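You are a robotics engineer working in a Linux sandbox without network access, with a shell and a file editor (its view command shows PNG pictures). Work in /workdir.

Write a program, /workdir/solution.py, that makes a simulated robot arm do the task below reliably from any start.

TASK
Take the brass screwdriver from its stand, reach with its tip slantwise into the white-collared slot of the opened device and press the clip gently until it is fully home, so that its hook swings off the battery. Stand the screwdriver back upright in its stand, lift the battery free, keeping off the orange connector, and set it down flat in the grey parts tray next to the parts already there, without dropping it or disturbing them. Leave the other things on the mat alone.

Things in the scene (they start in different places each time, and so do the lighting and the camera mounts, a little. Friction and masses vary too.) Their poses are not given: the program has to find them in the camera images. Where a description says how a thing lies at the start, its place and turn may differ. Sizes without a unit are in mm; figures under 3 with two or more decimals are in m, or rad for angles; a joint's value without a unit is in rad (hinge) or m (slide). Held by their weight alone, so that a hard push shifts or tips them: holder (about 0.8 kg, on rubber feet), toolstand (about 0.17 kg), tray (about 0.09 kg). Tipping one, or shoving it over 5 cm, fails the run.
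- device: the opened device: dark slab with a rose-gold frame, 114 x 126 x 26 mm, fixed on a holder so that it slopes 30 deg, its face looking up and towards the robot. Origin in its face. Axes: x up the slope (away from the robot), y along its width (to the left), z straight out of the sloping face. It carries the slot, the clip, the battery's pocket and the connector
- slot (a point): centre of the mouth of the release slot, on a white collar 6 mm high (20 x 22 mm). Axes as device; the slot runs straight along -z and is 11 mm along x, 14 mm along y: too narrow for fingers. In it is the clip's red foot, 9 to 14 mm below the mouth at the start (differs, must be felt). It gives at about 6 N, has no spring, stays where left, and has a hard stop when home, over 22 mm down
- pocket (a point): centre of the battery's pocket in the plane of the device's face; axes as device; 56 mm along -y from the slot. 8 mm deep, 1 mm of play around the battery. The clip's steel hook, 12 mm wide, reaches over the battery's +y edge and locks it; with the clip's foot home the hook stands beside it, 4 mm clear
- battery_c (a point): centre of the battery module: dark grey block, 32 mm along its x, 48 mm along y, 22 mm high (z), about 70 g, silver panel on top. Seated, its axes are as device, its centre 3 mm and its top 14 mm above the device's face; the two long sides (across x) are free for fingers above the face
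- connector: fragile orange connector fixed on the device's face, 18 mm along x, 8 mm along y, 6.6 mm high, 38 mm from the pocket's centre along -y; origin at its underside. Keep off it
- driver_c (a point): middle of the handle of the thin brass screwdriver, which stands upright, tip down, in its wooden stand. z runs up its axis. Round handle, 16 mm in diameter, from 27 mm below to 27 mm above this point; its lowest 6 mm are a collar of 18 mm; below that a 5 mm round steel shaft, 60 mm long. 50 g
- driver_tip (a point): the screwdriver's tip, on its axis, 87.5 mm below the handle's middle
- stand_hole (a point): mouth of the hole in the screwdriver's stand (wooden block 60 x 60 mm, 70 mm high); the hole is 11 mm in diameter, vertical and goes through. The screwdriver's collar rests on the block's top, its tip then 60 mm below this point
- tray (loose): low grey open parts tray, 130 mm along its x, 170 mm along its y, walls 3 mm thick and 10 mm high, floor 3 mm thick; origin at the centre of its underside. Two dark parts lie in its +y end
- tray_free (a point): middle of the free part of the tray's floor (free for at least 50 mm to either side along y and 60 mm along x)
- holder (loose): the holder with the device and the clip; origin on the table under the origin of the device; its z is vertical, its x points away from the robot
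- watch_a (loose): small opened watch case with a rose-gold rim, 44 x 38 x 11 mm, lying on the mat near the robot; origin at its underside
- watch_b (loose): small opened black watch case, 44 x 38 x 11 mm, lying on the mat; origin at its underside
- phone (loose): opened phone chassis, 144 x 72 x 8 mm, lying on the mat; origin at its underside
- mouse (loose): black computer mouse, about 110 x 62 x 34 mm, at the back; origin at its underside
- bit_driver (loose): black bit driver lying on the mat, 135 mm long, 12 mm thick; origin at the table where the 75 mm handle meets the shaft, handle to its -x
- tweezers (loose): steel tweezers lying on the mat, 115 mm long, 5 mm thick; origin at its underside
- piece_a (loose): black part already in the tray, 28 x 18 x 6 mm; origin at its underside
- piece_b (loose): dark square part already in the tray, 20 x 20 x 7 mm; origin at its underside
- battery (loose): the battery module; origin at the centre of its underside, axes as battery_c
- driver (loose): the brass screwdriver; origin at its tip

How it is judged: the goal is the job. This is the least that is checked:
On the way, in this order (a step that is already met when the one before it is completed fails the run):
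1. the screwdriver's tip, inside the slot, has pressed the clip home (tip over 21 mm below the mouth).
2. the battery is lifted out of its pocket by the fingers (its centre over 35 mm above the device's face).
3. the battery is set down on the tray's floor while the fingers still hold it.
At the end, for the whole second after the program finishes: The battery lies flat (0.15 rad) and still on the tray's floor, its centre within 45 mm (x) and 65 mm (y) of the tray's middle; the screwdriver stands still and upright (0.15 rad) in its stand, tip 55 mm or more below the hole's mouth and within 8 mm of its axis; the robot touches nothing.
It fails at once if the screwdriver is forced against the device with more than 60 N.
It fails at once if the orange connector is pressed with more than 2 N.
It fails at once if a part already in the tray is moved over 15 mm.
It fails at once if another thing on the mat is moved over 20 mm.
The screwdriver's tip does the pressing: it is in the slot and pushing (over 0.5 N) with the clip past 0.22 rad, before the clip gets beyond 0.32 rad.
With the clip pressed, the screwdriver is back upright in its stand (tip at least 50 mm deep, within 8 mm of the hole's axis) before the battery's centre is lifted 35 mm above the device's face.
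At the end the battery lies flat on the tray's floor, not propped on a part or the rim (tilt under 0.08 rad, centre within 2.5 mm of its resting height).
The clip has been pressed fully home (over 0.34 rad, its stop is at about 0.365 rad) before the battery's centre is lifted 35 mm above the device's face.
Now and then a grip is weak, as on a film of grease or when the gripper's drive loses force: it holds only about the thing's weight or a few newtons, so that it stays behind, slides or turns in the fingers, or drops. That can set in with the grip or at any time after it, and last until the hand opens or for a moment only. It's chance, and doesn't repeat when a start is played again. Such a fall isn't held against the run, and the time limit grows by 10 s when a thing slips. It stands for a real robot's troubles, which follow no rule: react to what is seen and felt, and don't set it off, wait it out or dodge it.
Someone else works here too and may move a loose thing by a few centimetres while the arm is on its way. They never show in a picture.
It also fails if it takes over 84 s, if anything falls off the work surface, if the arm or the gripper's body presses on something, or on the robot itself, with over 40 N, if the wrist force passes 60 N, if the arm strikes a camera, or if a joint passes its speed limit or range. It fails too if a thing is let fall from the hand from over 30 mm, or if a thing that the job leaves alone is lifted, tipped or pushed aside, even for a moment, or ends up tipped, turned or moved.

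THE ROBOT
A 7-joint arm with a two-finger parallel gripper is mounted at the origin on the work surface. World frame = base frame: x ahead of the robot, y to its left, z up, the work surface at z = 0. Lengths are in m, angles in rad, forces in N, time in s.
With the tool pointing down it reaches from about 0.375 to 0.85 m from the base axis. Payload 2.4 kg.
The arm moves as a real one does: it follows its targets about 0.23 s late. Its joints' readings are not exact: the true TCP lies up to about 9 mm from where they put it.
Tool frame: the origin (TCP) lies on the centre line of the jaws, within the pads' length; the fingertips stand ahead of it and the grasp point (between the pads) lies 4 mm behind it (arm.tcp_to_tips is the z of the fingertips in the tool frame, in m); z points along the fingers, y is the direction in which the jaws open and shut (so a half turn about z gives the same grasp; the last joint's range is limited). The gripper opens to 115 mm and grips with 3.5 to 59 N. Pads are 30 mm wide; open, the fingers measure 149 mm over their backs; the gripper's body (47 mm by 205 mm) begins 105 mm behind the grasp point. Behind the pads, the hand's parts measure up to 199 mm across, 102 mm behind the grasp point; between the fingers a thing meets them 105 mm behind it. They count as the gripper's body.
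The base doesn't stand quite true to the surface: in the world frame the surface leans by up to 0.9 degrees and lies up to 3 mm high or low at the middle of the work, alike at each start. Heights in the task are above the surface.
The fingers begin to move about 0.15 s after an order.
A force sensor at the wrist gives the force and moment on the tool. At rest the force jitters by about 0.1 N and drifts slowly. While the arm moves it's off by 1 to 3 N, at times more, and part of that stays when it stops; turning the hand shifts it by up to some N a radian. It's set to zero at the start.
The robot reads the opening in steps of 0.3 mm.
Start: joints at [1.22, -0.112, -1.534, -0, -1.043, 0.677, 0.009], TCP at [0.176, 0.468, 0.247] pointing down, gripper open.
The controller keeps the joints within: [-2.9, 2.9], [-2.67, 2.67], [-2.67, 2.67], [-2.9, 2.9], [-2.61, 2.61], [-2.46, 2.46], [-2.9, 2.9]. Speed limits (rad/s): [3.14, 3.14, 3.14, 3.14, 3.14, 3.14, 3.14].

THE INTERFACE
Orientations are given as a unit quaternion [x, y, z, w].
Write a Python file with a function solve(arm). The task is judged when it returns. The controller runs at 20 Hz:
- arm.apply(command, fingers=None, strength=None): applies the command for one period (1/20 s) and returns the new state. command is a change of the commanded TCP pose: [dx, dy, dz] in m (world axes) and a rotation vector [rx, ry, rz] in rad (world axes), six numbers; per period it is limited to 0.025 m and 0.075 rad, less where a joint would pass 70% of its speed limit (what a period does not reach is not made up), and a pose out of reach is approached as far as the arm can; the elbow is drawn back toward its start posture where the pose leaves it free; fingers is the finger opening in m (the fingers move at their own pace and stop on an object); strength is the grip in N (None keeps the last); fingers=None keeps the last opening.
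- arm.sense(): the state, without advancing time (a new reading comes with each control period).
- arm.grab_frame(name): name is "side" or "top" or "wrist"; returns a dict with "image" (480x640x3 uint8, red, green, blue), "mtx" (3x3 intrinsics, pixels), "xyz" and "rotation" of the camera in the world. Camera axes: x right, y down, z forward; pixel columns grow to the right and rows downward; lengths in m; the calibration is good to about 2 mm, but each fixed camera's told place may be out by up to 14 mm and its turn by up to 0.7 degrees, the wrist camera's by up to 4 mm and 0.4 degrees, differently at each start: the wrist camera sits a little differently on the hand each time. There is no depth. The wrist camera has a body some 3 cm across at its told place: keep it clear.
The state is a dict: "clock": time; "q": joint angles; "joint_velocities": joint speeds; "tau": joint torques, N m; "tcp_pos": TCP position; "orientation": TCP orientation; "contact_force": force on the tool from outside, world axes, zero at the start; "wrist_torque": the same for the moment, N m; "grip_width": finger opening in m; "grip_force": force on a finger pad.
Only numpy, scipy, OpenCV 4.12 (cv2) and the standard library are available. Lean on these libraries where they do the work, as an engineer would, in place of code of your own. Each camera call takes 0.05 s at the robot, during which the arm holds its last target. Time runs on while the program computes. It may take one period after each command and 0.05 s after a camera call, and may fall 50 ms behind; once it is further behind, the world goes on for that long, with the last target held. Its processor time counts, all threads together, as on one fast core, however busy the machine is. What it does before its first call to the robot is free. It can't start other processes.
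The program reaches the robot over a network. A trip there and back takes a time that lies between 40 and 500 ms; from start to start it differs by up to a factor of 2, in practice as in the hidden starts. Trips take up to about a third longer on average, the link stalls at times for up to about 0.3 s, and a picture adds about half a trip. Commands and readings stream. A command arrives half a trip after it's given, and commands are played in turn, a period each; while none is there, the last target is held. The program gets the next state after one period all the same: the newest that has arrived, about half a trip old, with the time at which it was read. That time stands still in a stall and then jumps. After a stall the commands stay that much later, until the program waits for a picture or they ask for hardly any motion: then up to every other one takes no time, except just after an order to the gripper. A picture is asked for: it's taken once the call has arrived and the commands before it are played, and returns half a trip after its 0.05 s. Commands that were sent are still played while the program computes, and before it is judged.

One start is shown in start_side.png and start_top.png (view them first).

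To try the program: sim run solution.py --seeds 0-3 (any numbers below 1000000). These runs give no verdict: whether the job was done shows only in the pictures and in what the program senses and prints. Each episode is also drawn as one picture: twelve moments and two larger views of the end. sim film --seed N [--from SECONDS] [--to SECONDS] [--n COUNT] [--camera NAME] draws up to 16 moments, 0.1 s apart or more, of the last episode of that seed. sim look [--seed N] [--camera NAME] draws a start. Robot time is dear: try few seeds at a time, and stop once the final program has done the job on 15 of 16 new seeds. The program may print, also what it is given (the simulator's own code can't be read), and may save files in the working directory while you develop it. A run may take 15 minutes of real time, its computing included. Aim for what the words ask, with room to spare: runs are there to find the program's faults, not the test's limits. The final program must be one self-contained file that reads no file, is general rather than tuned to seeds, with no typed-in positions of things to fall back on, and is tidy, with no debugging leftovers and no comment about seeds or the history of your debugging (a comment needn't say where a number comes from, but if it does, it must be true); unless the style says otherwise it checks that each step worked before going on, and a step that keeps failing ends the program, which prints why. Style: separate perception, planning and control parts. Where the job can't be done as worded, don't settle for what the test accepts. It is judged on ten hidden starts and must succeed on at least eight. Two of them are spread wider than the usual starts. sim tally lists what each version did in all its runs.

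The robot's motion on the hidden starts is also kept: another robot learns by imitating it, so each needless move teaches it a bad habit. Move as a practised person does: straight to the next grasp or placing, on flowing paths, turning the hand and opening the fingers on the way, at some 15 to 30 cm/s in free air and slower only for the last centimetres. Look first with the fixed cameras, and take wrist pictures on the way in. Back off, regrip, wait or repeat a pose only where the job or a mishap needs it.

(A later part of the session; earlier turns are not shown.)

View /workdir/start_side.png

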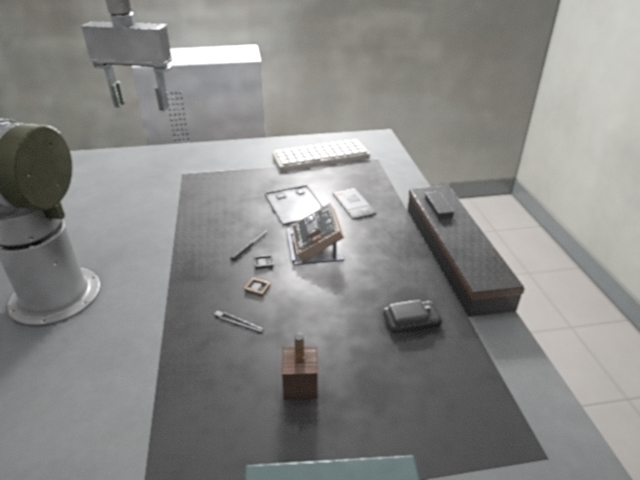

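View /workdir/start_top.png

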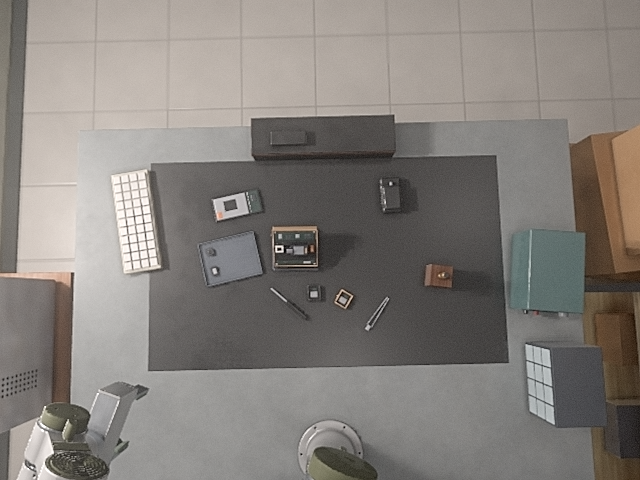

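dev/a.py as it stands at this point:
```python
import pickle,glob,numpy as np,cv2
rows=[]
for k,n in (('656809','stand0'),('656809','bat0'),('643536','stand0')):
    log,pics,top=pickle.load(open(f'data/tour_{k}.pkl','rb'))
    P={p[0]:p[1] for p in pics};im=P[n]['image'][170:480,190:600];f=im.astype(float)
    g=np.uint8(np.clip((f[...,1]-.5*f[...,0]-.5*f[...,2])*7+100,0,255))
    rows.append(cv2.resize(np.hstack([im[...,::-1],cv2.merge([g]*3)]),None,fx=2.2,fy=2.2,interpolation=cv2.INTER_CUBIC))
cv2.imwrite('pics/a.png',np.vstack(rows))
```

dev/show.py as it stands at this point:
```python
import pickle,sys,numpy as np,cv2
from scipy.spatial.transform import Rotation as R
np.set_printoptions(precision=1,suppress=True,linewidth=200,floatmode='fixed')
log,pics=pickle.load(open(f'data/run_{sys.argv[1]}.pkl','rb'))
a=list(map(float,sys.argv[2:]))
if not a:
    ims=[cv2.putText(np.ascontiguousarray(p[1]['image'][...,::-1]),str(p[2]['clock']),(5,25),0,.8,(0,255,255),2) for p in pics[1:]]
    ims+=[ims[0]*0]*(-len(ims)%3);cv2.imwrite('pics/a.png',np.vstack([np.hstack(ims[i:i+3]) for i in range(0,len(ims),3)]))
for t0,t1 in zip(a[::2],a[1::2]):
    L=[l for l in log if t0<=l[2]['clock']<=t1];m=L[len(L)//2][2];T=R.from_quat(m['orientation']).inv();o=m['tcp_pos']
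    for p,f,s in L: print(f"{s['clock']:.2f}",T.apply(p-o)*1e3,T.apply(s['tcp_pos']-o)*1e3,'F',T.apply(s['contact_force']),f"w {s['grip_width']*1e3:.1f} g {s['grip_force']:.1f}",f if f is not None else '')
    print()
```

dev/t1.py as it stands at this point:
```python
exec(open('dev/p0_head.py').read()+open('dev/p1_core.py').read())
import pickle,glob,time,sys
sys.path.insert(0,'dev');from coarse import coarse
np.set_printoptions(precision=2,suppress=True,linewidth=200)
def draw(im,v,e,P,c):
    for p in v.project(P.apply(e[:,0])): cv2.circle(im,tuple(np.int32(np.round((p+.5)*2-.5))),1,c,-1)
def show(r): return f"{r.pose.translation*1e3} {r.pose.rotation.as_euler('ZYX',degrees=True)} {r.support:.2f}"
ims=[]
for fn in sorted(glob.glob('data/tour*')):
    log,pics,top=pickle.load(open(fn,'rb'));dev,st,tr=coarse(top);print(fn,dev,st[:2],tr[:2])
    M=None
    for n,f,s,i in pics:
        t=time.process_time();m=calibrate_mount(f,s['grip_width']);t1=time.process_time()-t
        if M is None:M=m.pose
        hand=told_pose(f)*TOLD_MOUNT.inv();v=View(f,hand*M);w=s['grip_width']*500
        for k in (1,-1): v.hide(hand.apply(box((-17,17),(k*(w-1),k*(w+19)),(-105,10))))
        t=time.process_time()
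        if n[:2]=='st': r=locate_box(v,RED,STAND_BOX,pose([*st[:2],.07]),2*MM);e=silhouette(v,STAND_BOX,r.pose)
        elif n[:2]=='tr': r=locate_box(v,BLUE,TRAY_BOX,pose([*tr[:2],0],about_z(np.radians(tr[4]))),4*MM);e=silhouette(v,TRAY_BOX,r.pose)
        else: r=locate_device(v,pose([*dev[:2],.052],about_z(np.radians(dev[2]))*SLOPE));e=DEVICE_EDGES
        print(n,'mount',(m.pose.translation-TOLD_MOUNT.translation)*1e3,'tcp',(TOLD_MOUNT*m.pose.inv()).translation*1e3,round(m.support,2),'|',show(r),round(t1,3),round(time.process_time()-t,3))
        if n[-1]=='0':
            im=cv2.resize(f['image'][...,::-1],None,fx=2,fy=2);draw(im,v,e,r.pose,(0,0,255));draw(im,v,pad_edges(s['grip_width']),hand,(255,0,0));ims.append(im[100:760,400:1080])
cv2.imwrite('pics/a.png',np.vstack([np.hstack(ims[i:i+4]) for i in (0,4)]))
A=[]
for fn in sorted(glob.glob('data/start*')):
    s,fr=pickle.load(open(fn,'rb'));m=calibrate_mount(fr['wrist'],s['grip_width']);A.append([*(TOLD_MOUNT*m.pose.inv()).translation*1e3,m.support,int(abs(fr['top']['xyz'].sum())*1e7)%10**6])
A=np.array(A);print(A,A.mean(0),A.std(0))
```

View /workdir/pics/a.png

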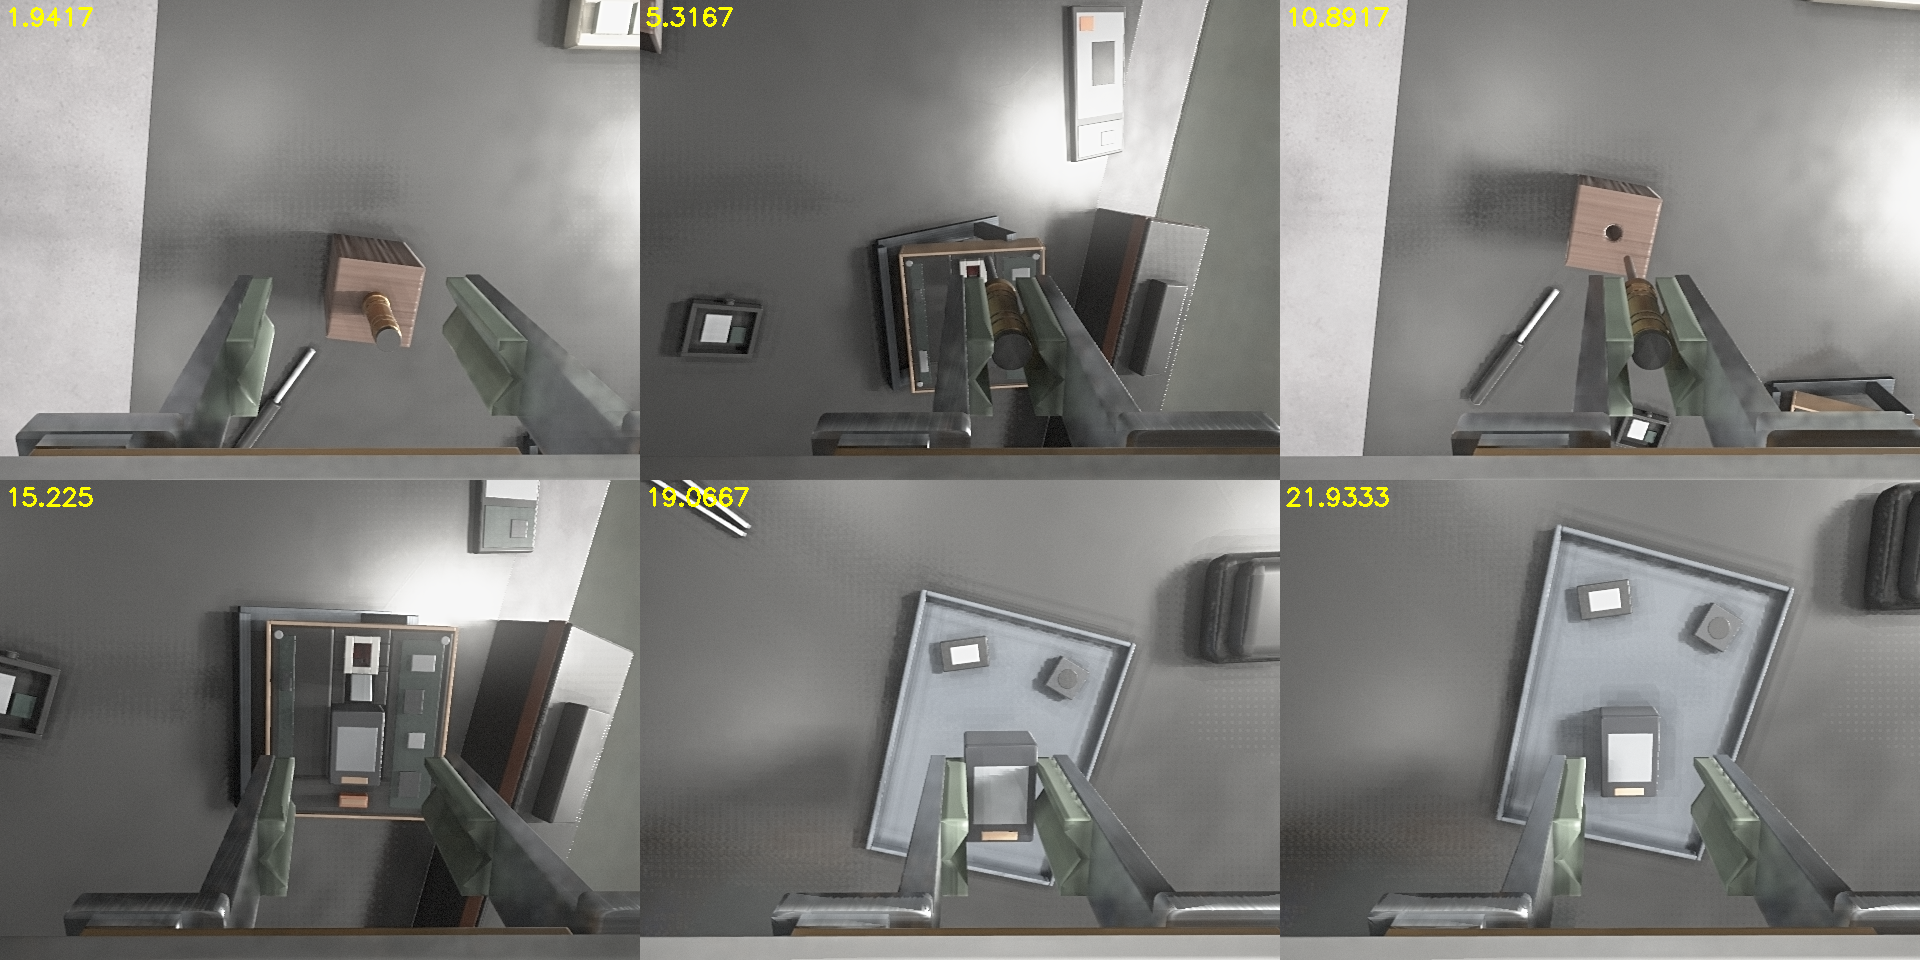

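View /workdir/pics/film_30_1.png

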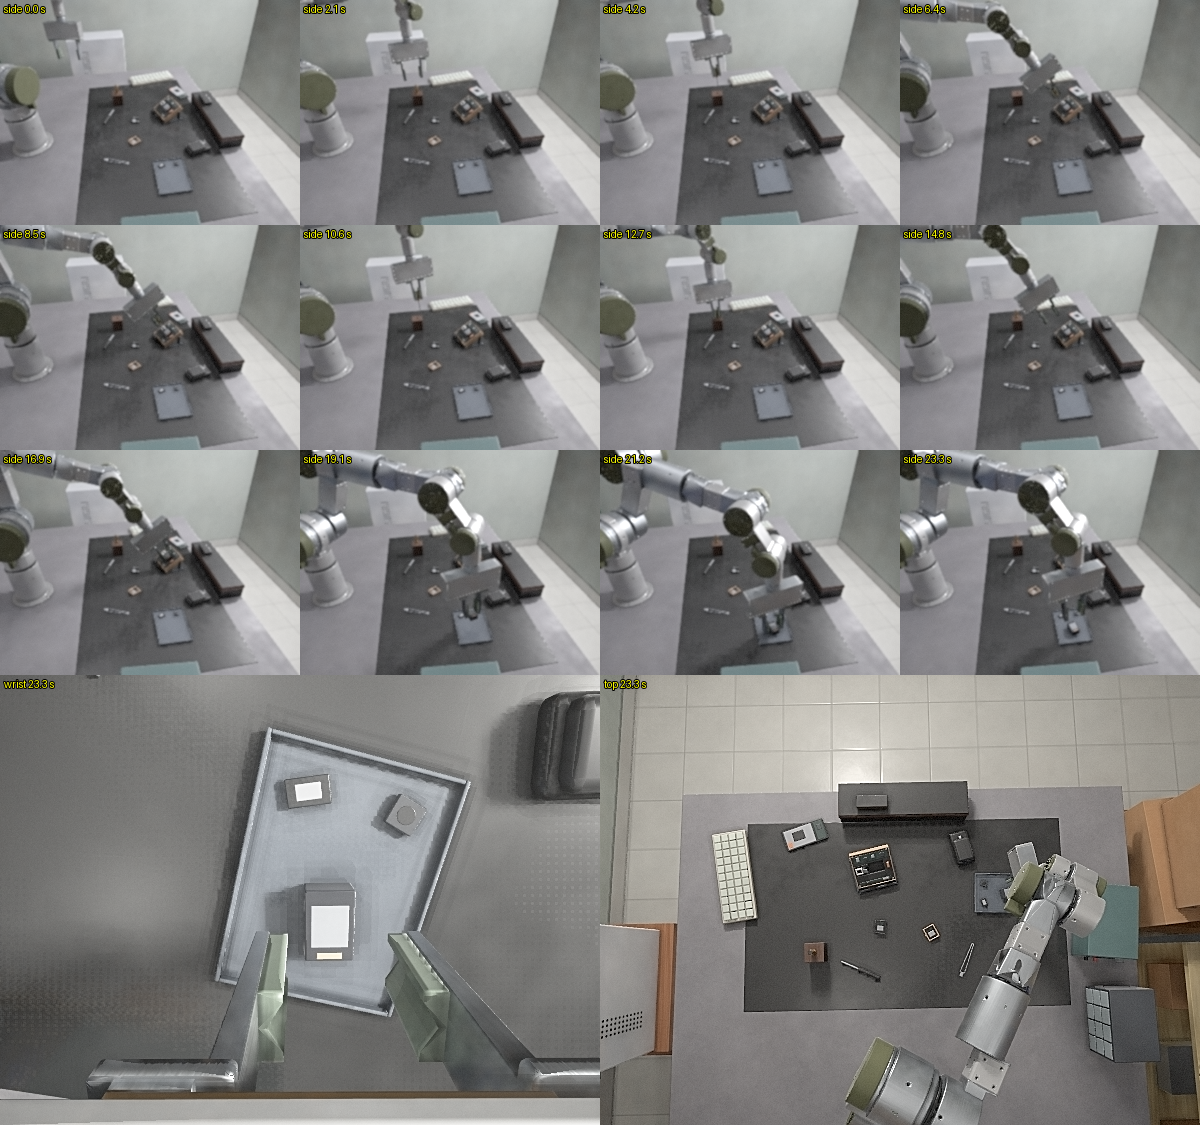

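```bash
cd /workdir; cat > dev/a.py <<'E'
import pickle,glob,numpy as np,cv2
rows=[]
for k in ('656809','643536'):
    log,pics=pickle.load(open(f'data/run_{k}.pkl','rb'))
    rows.append(np.hstack([cv2.resize(pics[i][1]['image'][y:y+170,300:420,::-1],None,fx=4,fy=4,interpolation=cv2.INTER_CUBIC) for i,y in ((2,210),(3,210),(4,130),(5,210))]))
cv2.imwrite('pics/a.png',np.vstack(rows))
E
python3 dev/a.py; python3 dev/show.py 643536 9.4 12.5 | awk 'NR%2==0'
```

View /workdir/pics/a.png

```text
9.45 [ -0.0  -1.1 -21.1] [ -8.9 -14.8 -52.6] F [ 0.2  0.4 -0.1] w 15.1 g 39.8 
9.58 [ -0.0  -1.1 -17.6] [ -9.2 -11.2 -46.3] F [-1.0 -0.3 -0.3] w 15.1 g 39.8 
9.68 [ -0.0  -1.1 -14.2] [ -3.8  -4.1 -36.0] F [0.6 0.0 1.1] w 15.1 g 39.8 
9.78 [ -0.0  -1.1 -10.7] [ -1.8  -1.6 -29.1] F [0.1 0.8 0.9] w 15.1 g 39.8 
9.89 [-0.0 -1.1 -8.5] [ -1.4  -1.5 -23.2] F [0.3 1.1 0.1] w 15.1 g 39.8 
9.97 [-0.0 -1.1 -7.3] [ -0.9  -1.1 -19.6] F [ 0.3  1.4 -0.0] w 15.1 g 39.8 
10.08 [-0.0 -1.1 -6.1] [ -0.7  -0.8 -15.4] F [-0.8  0.5  0.5] w 15.1 g 39.8 
10.18 [-0.0 -1.1 -4.9] [ -0.2  -0.7 -11.9] F [-0.6  0.6  0.6] w 15.1 g 39.8 
10.26 [-0.0 -1.1 -3.7] [ 0.0 -0.4 -9.8] F [0.2 1.2 0.7] w 15.1 g 39.8 
10.38 [-0.0 -1.1 -2.5] [ 0.1 -0.5 -7.5] F [0.0 0.6 0.4] w 15.1 g 39.8 
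10.48 [-0.0 -1.1 -1.4] [ 0.2 -0.3 -6.0] F [-0.3  0.2  0.5] w 15.1 g 39.8 
10.59 [-0.0 -1.1 -0.2] [ 0.3 -0.1 -4.5] F [-0.3  0.4  0.2] w 15.1 g 39.8 
10.69 [-0.0 -1.1  1.0] [ 0.4  0.1 -3.2] F [-0.0 -0.3  0.3] w 15.1 g 39.8 
10.78 [-0.0 -1.1  2.2] [ 0.2 -0.1 -2.5] F [ 0.6  1.2 -6.0] w 15.1 g 39.8 
10.87 [-0.0 -1.1  3.4] [ 0.1 -0.0 -1.5] F [ 0.4  1.1 -6.0] w 15.1 g 39.8 
10.97 [-0.0 -1.1  4.6] [0.0 0.0 0.0] F [-0.1  0.7 -5.5] w 15.1 g 39.8 
11.08 [-0.0 -1.1  5.8] [-0.0 -0.0  1.4] F [-0.1  1.2 -5.0] w 15.1 g 39.8 
11.18 [-0.0 -1.1  7.0] [-0.1 -0.2  2.4] F [-0.4  2.0 -5.5] w 15.1 g 39.8 
11.28 [-0.0 -1.1  8.2] [-0.1 -0.3  3.6] F [-0.4  2.1 -5.5] w 15.1 g 39.8 
11.38 [-0.0 -1.1  9.4] [-0.1 -0.3  4.8] F [-0.5  2.2 -5.6] w 15.1 g 39.8 
11.48 [-0.0 -1.1 10.5] [-0.2 -0.6  5.9] F [-1.0  2.3 -4.9] w 15.1 g 39.8 
11.57 [-0.0 -1.1 11.7] [-0.2 -0.8  6.9] F [-1.1  1.8 -5.4] w 15.1 g 39.8 
11.69 [-0.0 -1.1 12.9] [-0.2 -0.9  8.3] F [-0.7  1.5 -5.8] w 15.1 g 39.8 
11.78 [-0.0 -1.1 14.1] [-0.3 -1.0  9.3] F [-0.9  1.3 -5.5] w 15.1 g 39.8 
11.87 [-0.0 -1.1 15.3] [-0.2 -1.0 10.3] F [-0.9  1.8 -5.3] w 15.1 g 39.8 
11.97 [-0.0 -1.1 16.5] [-0.9 -1.8 11.2] F [-1.3  0.9 -7.6] w 15.1 g 39.8 
12.07 [-0.0 -1.1 17.7] [-1.7 -2.7 11.9] F [-1.8  1.2 -9.9] w 15.1 g 39.8 
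12.18 [-0.0 -1.1 18.5] [-1.9 -3.6 12.8] F [ -1.1   0.4 -11.5] w 15.1 g 39.8 
12.27 [-0.0 -1.1 17.8] [-2.0 -4.2 13.4] F [ -0.9   0.8 -13.9] w 15.1 g 39.8 
12.39 [-0.0 -1.1 10.0] [-2.2 -5.1 14.4] F [ -0.5   0.5 -16.1] w 15.1 g 39.8 
12.48 [-0.0 -1.1 -1.9] [-2.3 -5.7 15.1] F [ -0.2  -0.3 -18.1] w 15.1 g 39.8
```

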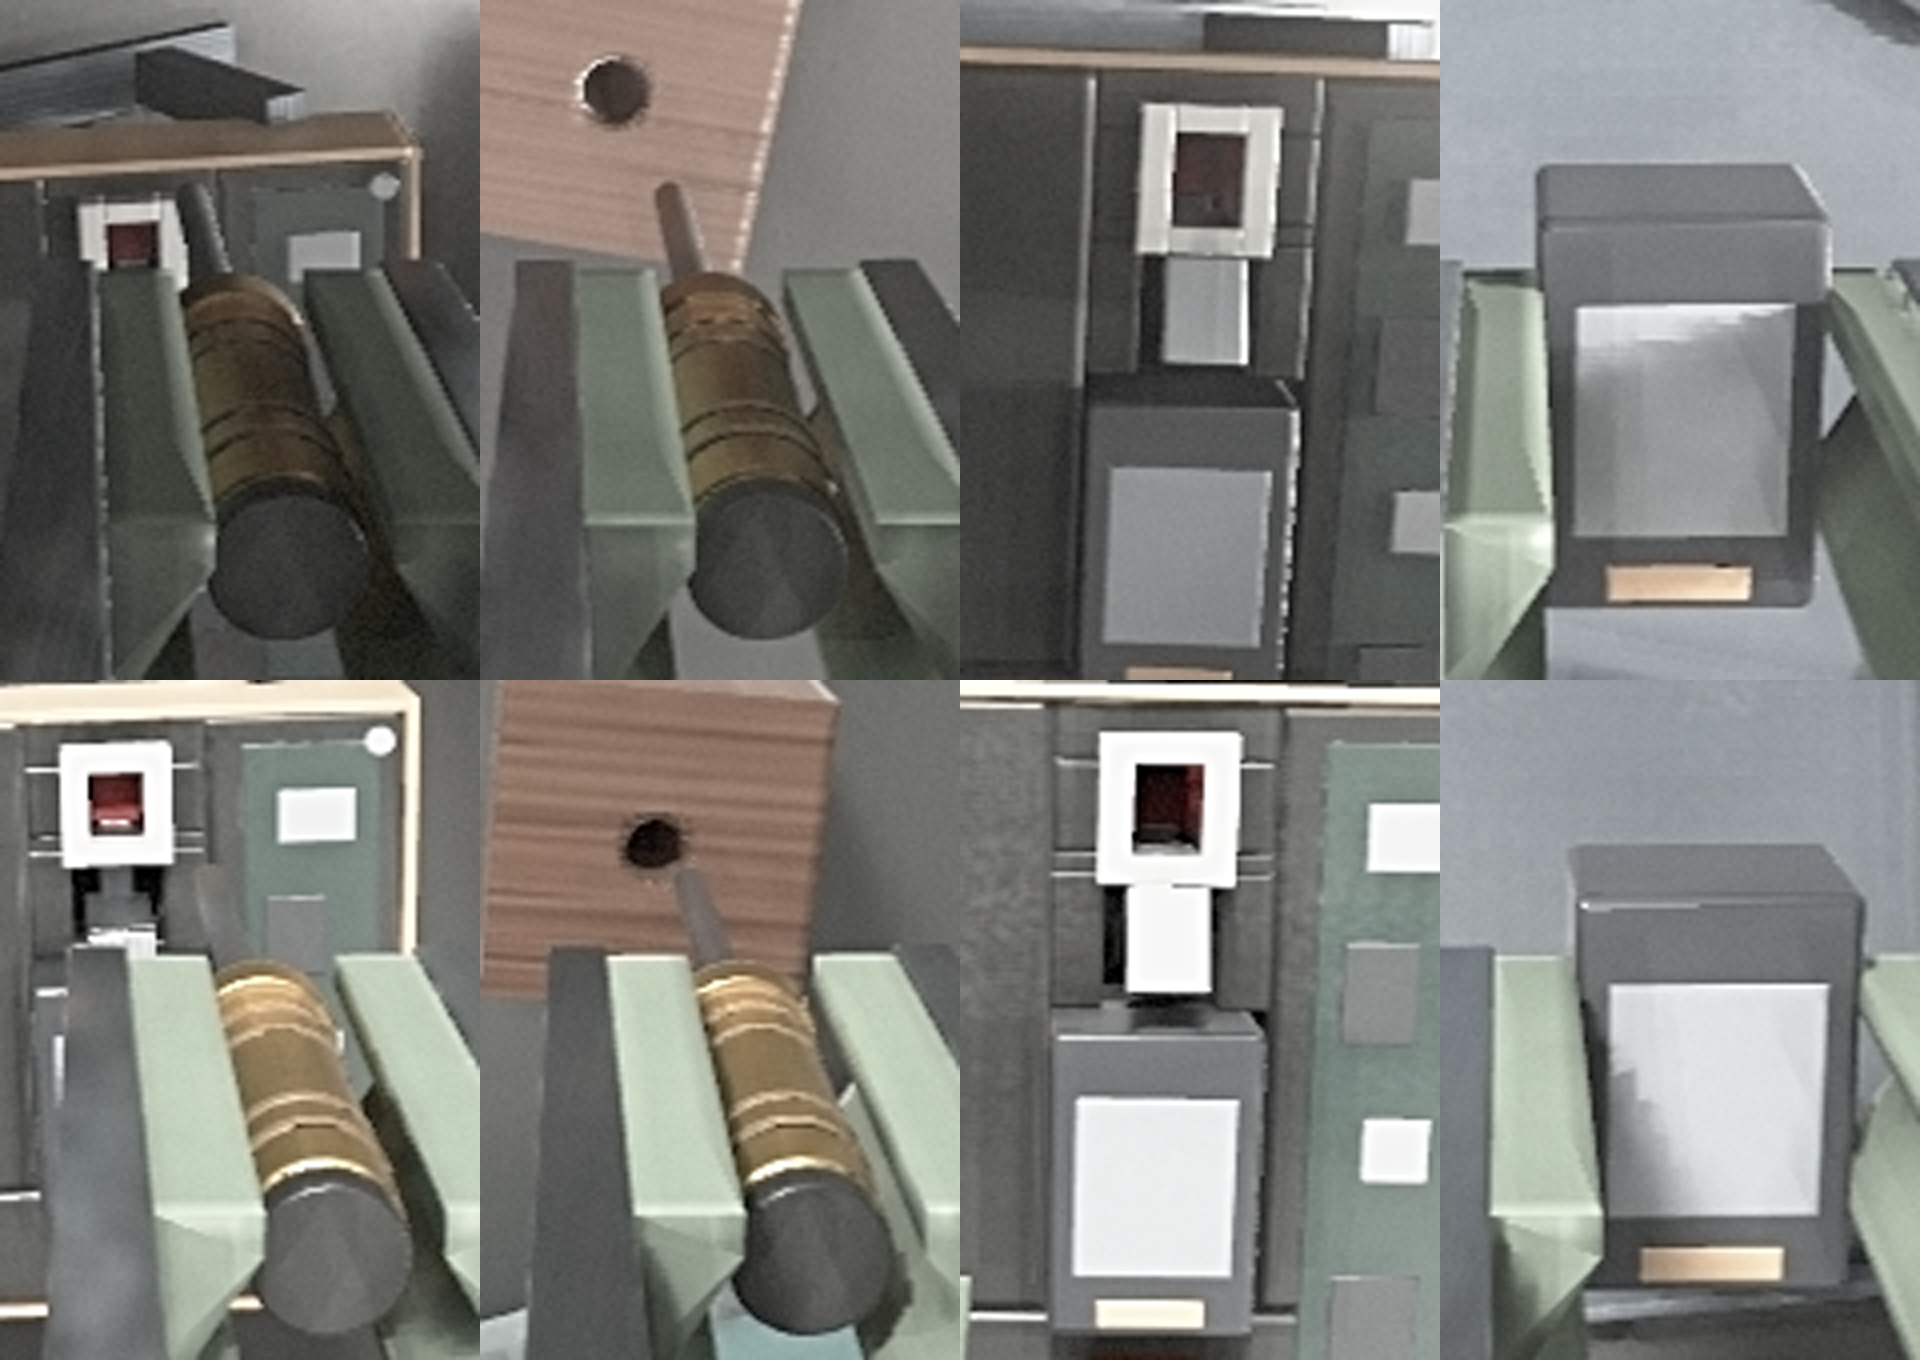

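```bash
cd /workdir; cat > dev/a.py <<'E'
exec(open('solution.py').read())
import pickle
np.set_printoptions(precision=1,suppress=True,linewidth=250)
for k,dv,tip in (('656809',(.68,.096,.23),(667-480,182)),('643536',(.675,.055,-.3),(685-480,866-680))):
    log,pics=pickle.load(open(f'data/run_{k}.pkl','rb'))
    M=calibrate_mount(pics[1][1],pics[1][2]['grip_width']).pose
    for i in (2,3):
        v=View(pics[i][1],M);d=M.translation*[1,1,0];d/=np.linalg.norm(d)
        z=np.arange(-60,40,.25)*MM;p=sample(v.channel((1,0,-1)),v.project(d*.008+np.outer(z,UP))[None])[0]
        on=z[p>.5*np.median(p[(z>-.03)&(z<.005)])];print(on[0]*1e3,p[::16].round())
        for r in (8.2,):
            f=fit(v,ANY_CHANGE,outline(circle((0,0,0),r,40)),pose([0,0,on[0]-.003]),8,np.array([.001,.001,.003,1e-4,1e-4,1e-4]),(3,2));P=f.pose.translation;print(P*1e3,f.support,'on axis',(P+(P-M.translation)*(-P[0]/(P-M.translation)[0]))*1e3)
    uv=(np.array(tip)+.5)/4-.5+[300,210];z=np.arange(60,95,.2)*MM;e=np.linalg.norm(v.project(d*.0025+np.outer(z,UP))-uv,axis=1);print('tip',z[e.argmin()],e.min())
    v,h=wrist_view(pics[4][1],M,.06);D=locate_device(v,pose([*dv[:2],.05],about_z(dv[2])*SLOPE)).pose
    y=np.arange(0,36,1.);print('hook',sample(v.channel(BRIGHT),v.project(D.apply(np.c_[0*y,y,0*y+18]*MM))[None])[0].round())
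    B=D*SEATED_BATTERY
    for nm,rc in (('panel',((-12.5,12.5),(-14,14))),('label',((-8,8),(-22,-18))),('top',((-16,16),(-24,24)))):
        c=rectangle(*rc,11);o=[]
        for j in range(4):
            e=outline(c[[j,(j+1)%4]],MM,False);px,n=v.edge_normals(e,B);o.append(np.median(find_edges(v.image,px,n,3)[0])/1.75)
        print(nm,'inward -y +x +y -x',np.array(o))
E
python3 dev/a.py
```

```text
-31.75 [-2.  1.  1.  1.  1.  1.  2. 10. 25. 23. 18. 19. 20. 22. 21. 20. 20. 23. 29. 30. 21. 10.  3.  1.  1.]
[  0.1  -1.1 -33.1] 0.55 on axis [  0.   -1.  -33.3]
-31.75 [ 2.  2.  1.  1.  1.  1.  2. 15. 37. 33. 27. 27. 30. 33. 34. 32. 32. 36. 43. 43. 38. 29. 20. 18. 19.]
[ -0.6  -0.8 -33.6] 0.75 on axis [  0.   -1.  -32.6]
tip 0.08380000000000035 0.042211821798321836
hook [145. 146. 148. 147. 116.  86.  87.  88.  88.  87.  87.  86.  89.  82.  56.  55.  56.  56.  51.  55. 137. 160. 155. 154. 152. 150. 150. 149. 147. 146. 148. 147. 147. 148. 147. 125.]
panel inward -y +x +y -x [ 0.1 -1.   0.1 -0.3]
label inward -y +x +y -x [-0.1  0.8 -0.1 -1. ]
top inward -y +x +y -x [ 1.5  1.   0.6 -0.3]
-32.25 [ 2.  3.  2.  2.  2.  2.  3. 26. 53. 53. 52. 52. 51. 52. 54. 57. 66. 74. 83. 68. 48. 27.  7.  2.  1.]
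[ -0.2  -0.6 -34.8] 0.625 on axis [  0.   -0.6 -34.5]
-30.5 [-13.   2.   2.   2.   2.   3.   4.  19.  54.  51.  51.  51.  52.  53.  54.  55.  60.  66.  76.  68.  49.  31.  13.  11.  11.]
[ -1.2  -0.6 -34.9] 0.65 on axis [  0.   -1.  -32.8]
tip 0.08380000000000035 0.9398289349750621
hook [235. 235. 236. 240. 180. 120. 120. 122. 122. 124. 125. 127. 133. 153. 117.  62.  40.  35.  16.  30. 193. 253. 249. 247. 247. 247. 247. 247. 247. 247. 247. 247. 247. 248. 248. 222.]
panel inward -y +x +y -x [ 0.   1.2 -0.  -0.3]
label inward -y +x +y -x [-0.5  0.6 -0.1 -0.9]
top inward -y +x +y -x [ 1.2  0.9  0.1 -0.1]
```

```bash
cd /workdir; cat > dev/t4.py <<'E'
exec(open('solution.py').read())
import pickle,glob
np.set_printoptions(precision=2,suppress=True,linewidth=250)
parts=[outline(rectangle((-54.8, 54.8), (-60.8, 60.8), 1)[::-1], 4 * MM),
     np.concatenate([outline(rectangle((-10, 10), (34, 56), 6),MM),outline(rectangle((-5.5, 5.5), (38, 52), 6)[::-1],MM)]),
     outline(rectangle((31, 45), (36, 46), 1.5),  MM),outline(rectangle((33, 43), (-13, -3), 1.5),  MM),outline(rectangle((-48, -42), (-43, -23), 1.5), MM),
     np.concatenate([outline(circle((x, y, 1), 2.5)) for x in (-50, 50) for y in (-55, 55)]),outline(rectangle((-13.3,11.7),(-25,3),14))]
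obs=[]
for fn in glob.glob('data/tour*')+glob.glob('data/run*'):
    d=pickle.load(open(fn,'rb'));pics=d[1];top=d[2] if len(d)>2 else pics.pop(0)[1]
    st,dev,tr=survey(View(top));M=calibrate_mount(pics[0][1],pics[0][2]['grip_width']).pose
    for n,f,s,i in pics:
        v,h=wrist_view(f,M,s['grip_width'])
        if axis(h,2)[2]<-.95: continue
        r=locate_device(v,dev)
        if r.support<.7: continue
        o=[]
        for j,e in enumerate(parts):
            px,nn=v.edge_normals(e,r.pose);off,hh=find_edges(v.channel(BRIGHT),px,nn,2);u=v.sees(px)&(hh>12)
            cam=r.pose.inv().apply(v.camera.translation);t=e[:,1]-e[:,0];out=np.cross(t,UP);out/=np.linalg.norm(out,axis=1,keepdims=True)
            if j<2:u&=((cam-e[:,0])*out).sum(1)<5*MM
            o.append((e[u,0],(px+off[:,None]*nn)[u],nn[u],out[u]))
        obs.append((v,r.pose,o));print(cam*1e3)
def res(x):
    G=x[:28].reshape(7,4)*MM;X=x[28:].reshape(-1,6);out=[x[:28]*.02,x[6:7]*100,x[20:22]*100]
    for (v,P,o),d in zip(obs,X):
        T=P*pose(d[:3]*MM,Rotation.from_rotvec(d[3:]*.01))
        for g,(p,f,n,w) in zip(G,o):
            if len(p):out.append(((v.project(T.apply(p+g[:3]+g[3]*w))-f)*n).sum(1))
    return np.concatenate(out)
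s=least_squares(res,np.zeros(28+6*len(obs)),loss='soft_l1',f_scale=.3,max_nfev=15);print(s.x[:28].reshape(7,4),np.median(abs(s.fun)),s.x[28:].reshape(-1,6).mean(0))
E
OMP_NUM_THREADS=1 python3 dev/t4.py
```

```text
[ 27.55 101.66 355.17]
[  8.91 119.01 350.  ]
[  4.97  76.77 301.03]
[  5.17  63.58 285.81]
[-199.7   301.27  474.33]
[-214.66  328.86  475.58]
[ -1.37 162.69 370.08]
[ -1.69 149.07 360.95]
[ -6.06 107.23 308.06]
[ -1.58  94.16 295.53]
[ 23.96 117.54 353.89]
[ 11.95 136.64 350.85]
[ 11.61  95.25 300.31]
[ 11.53  81.94 285.48]
[ -7.6  168.76 330.5 ]
[-24.99  69.09 270.09]
[ -8.62 129.69 324.2 ]
[-20.71  64.21 270.36]
[[-12.2    0.03   1.18  -0.03]
 [ -0.03   0.02  -0.     0.31]
 [  0.08  -0.05   0.01   0.09]
 [  0.02  -0.01  -0.15   0.15]
 [ -0.07  -0.06  -0.17   0.27]
 [  0.    -0.     0.21   0.15]
 [ -0.15   0.01   0.5   -0.29]] 0.1188561583487262 [-0.19  0.01 -0.34 -0.53  0.63 -0.12]
```

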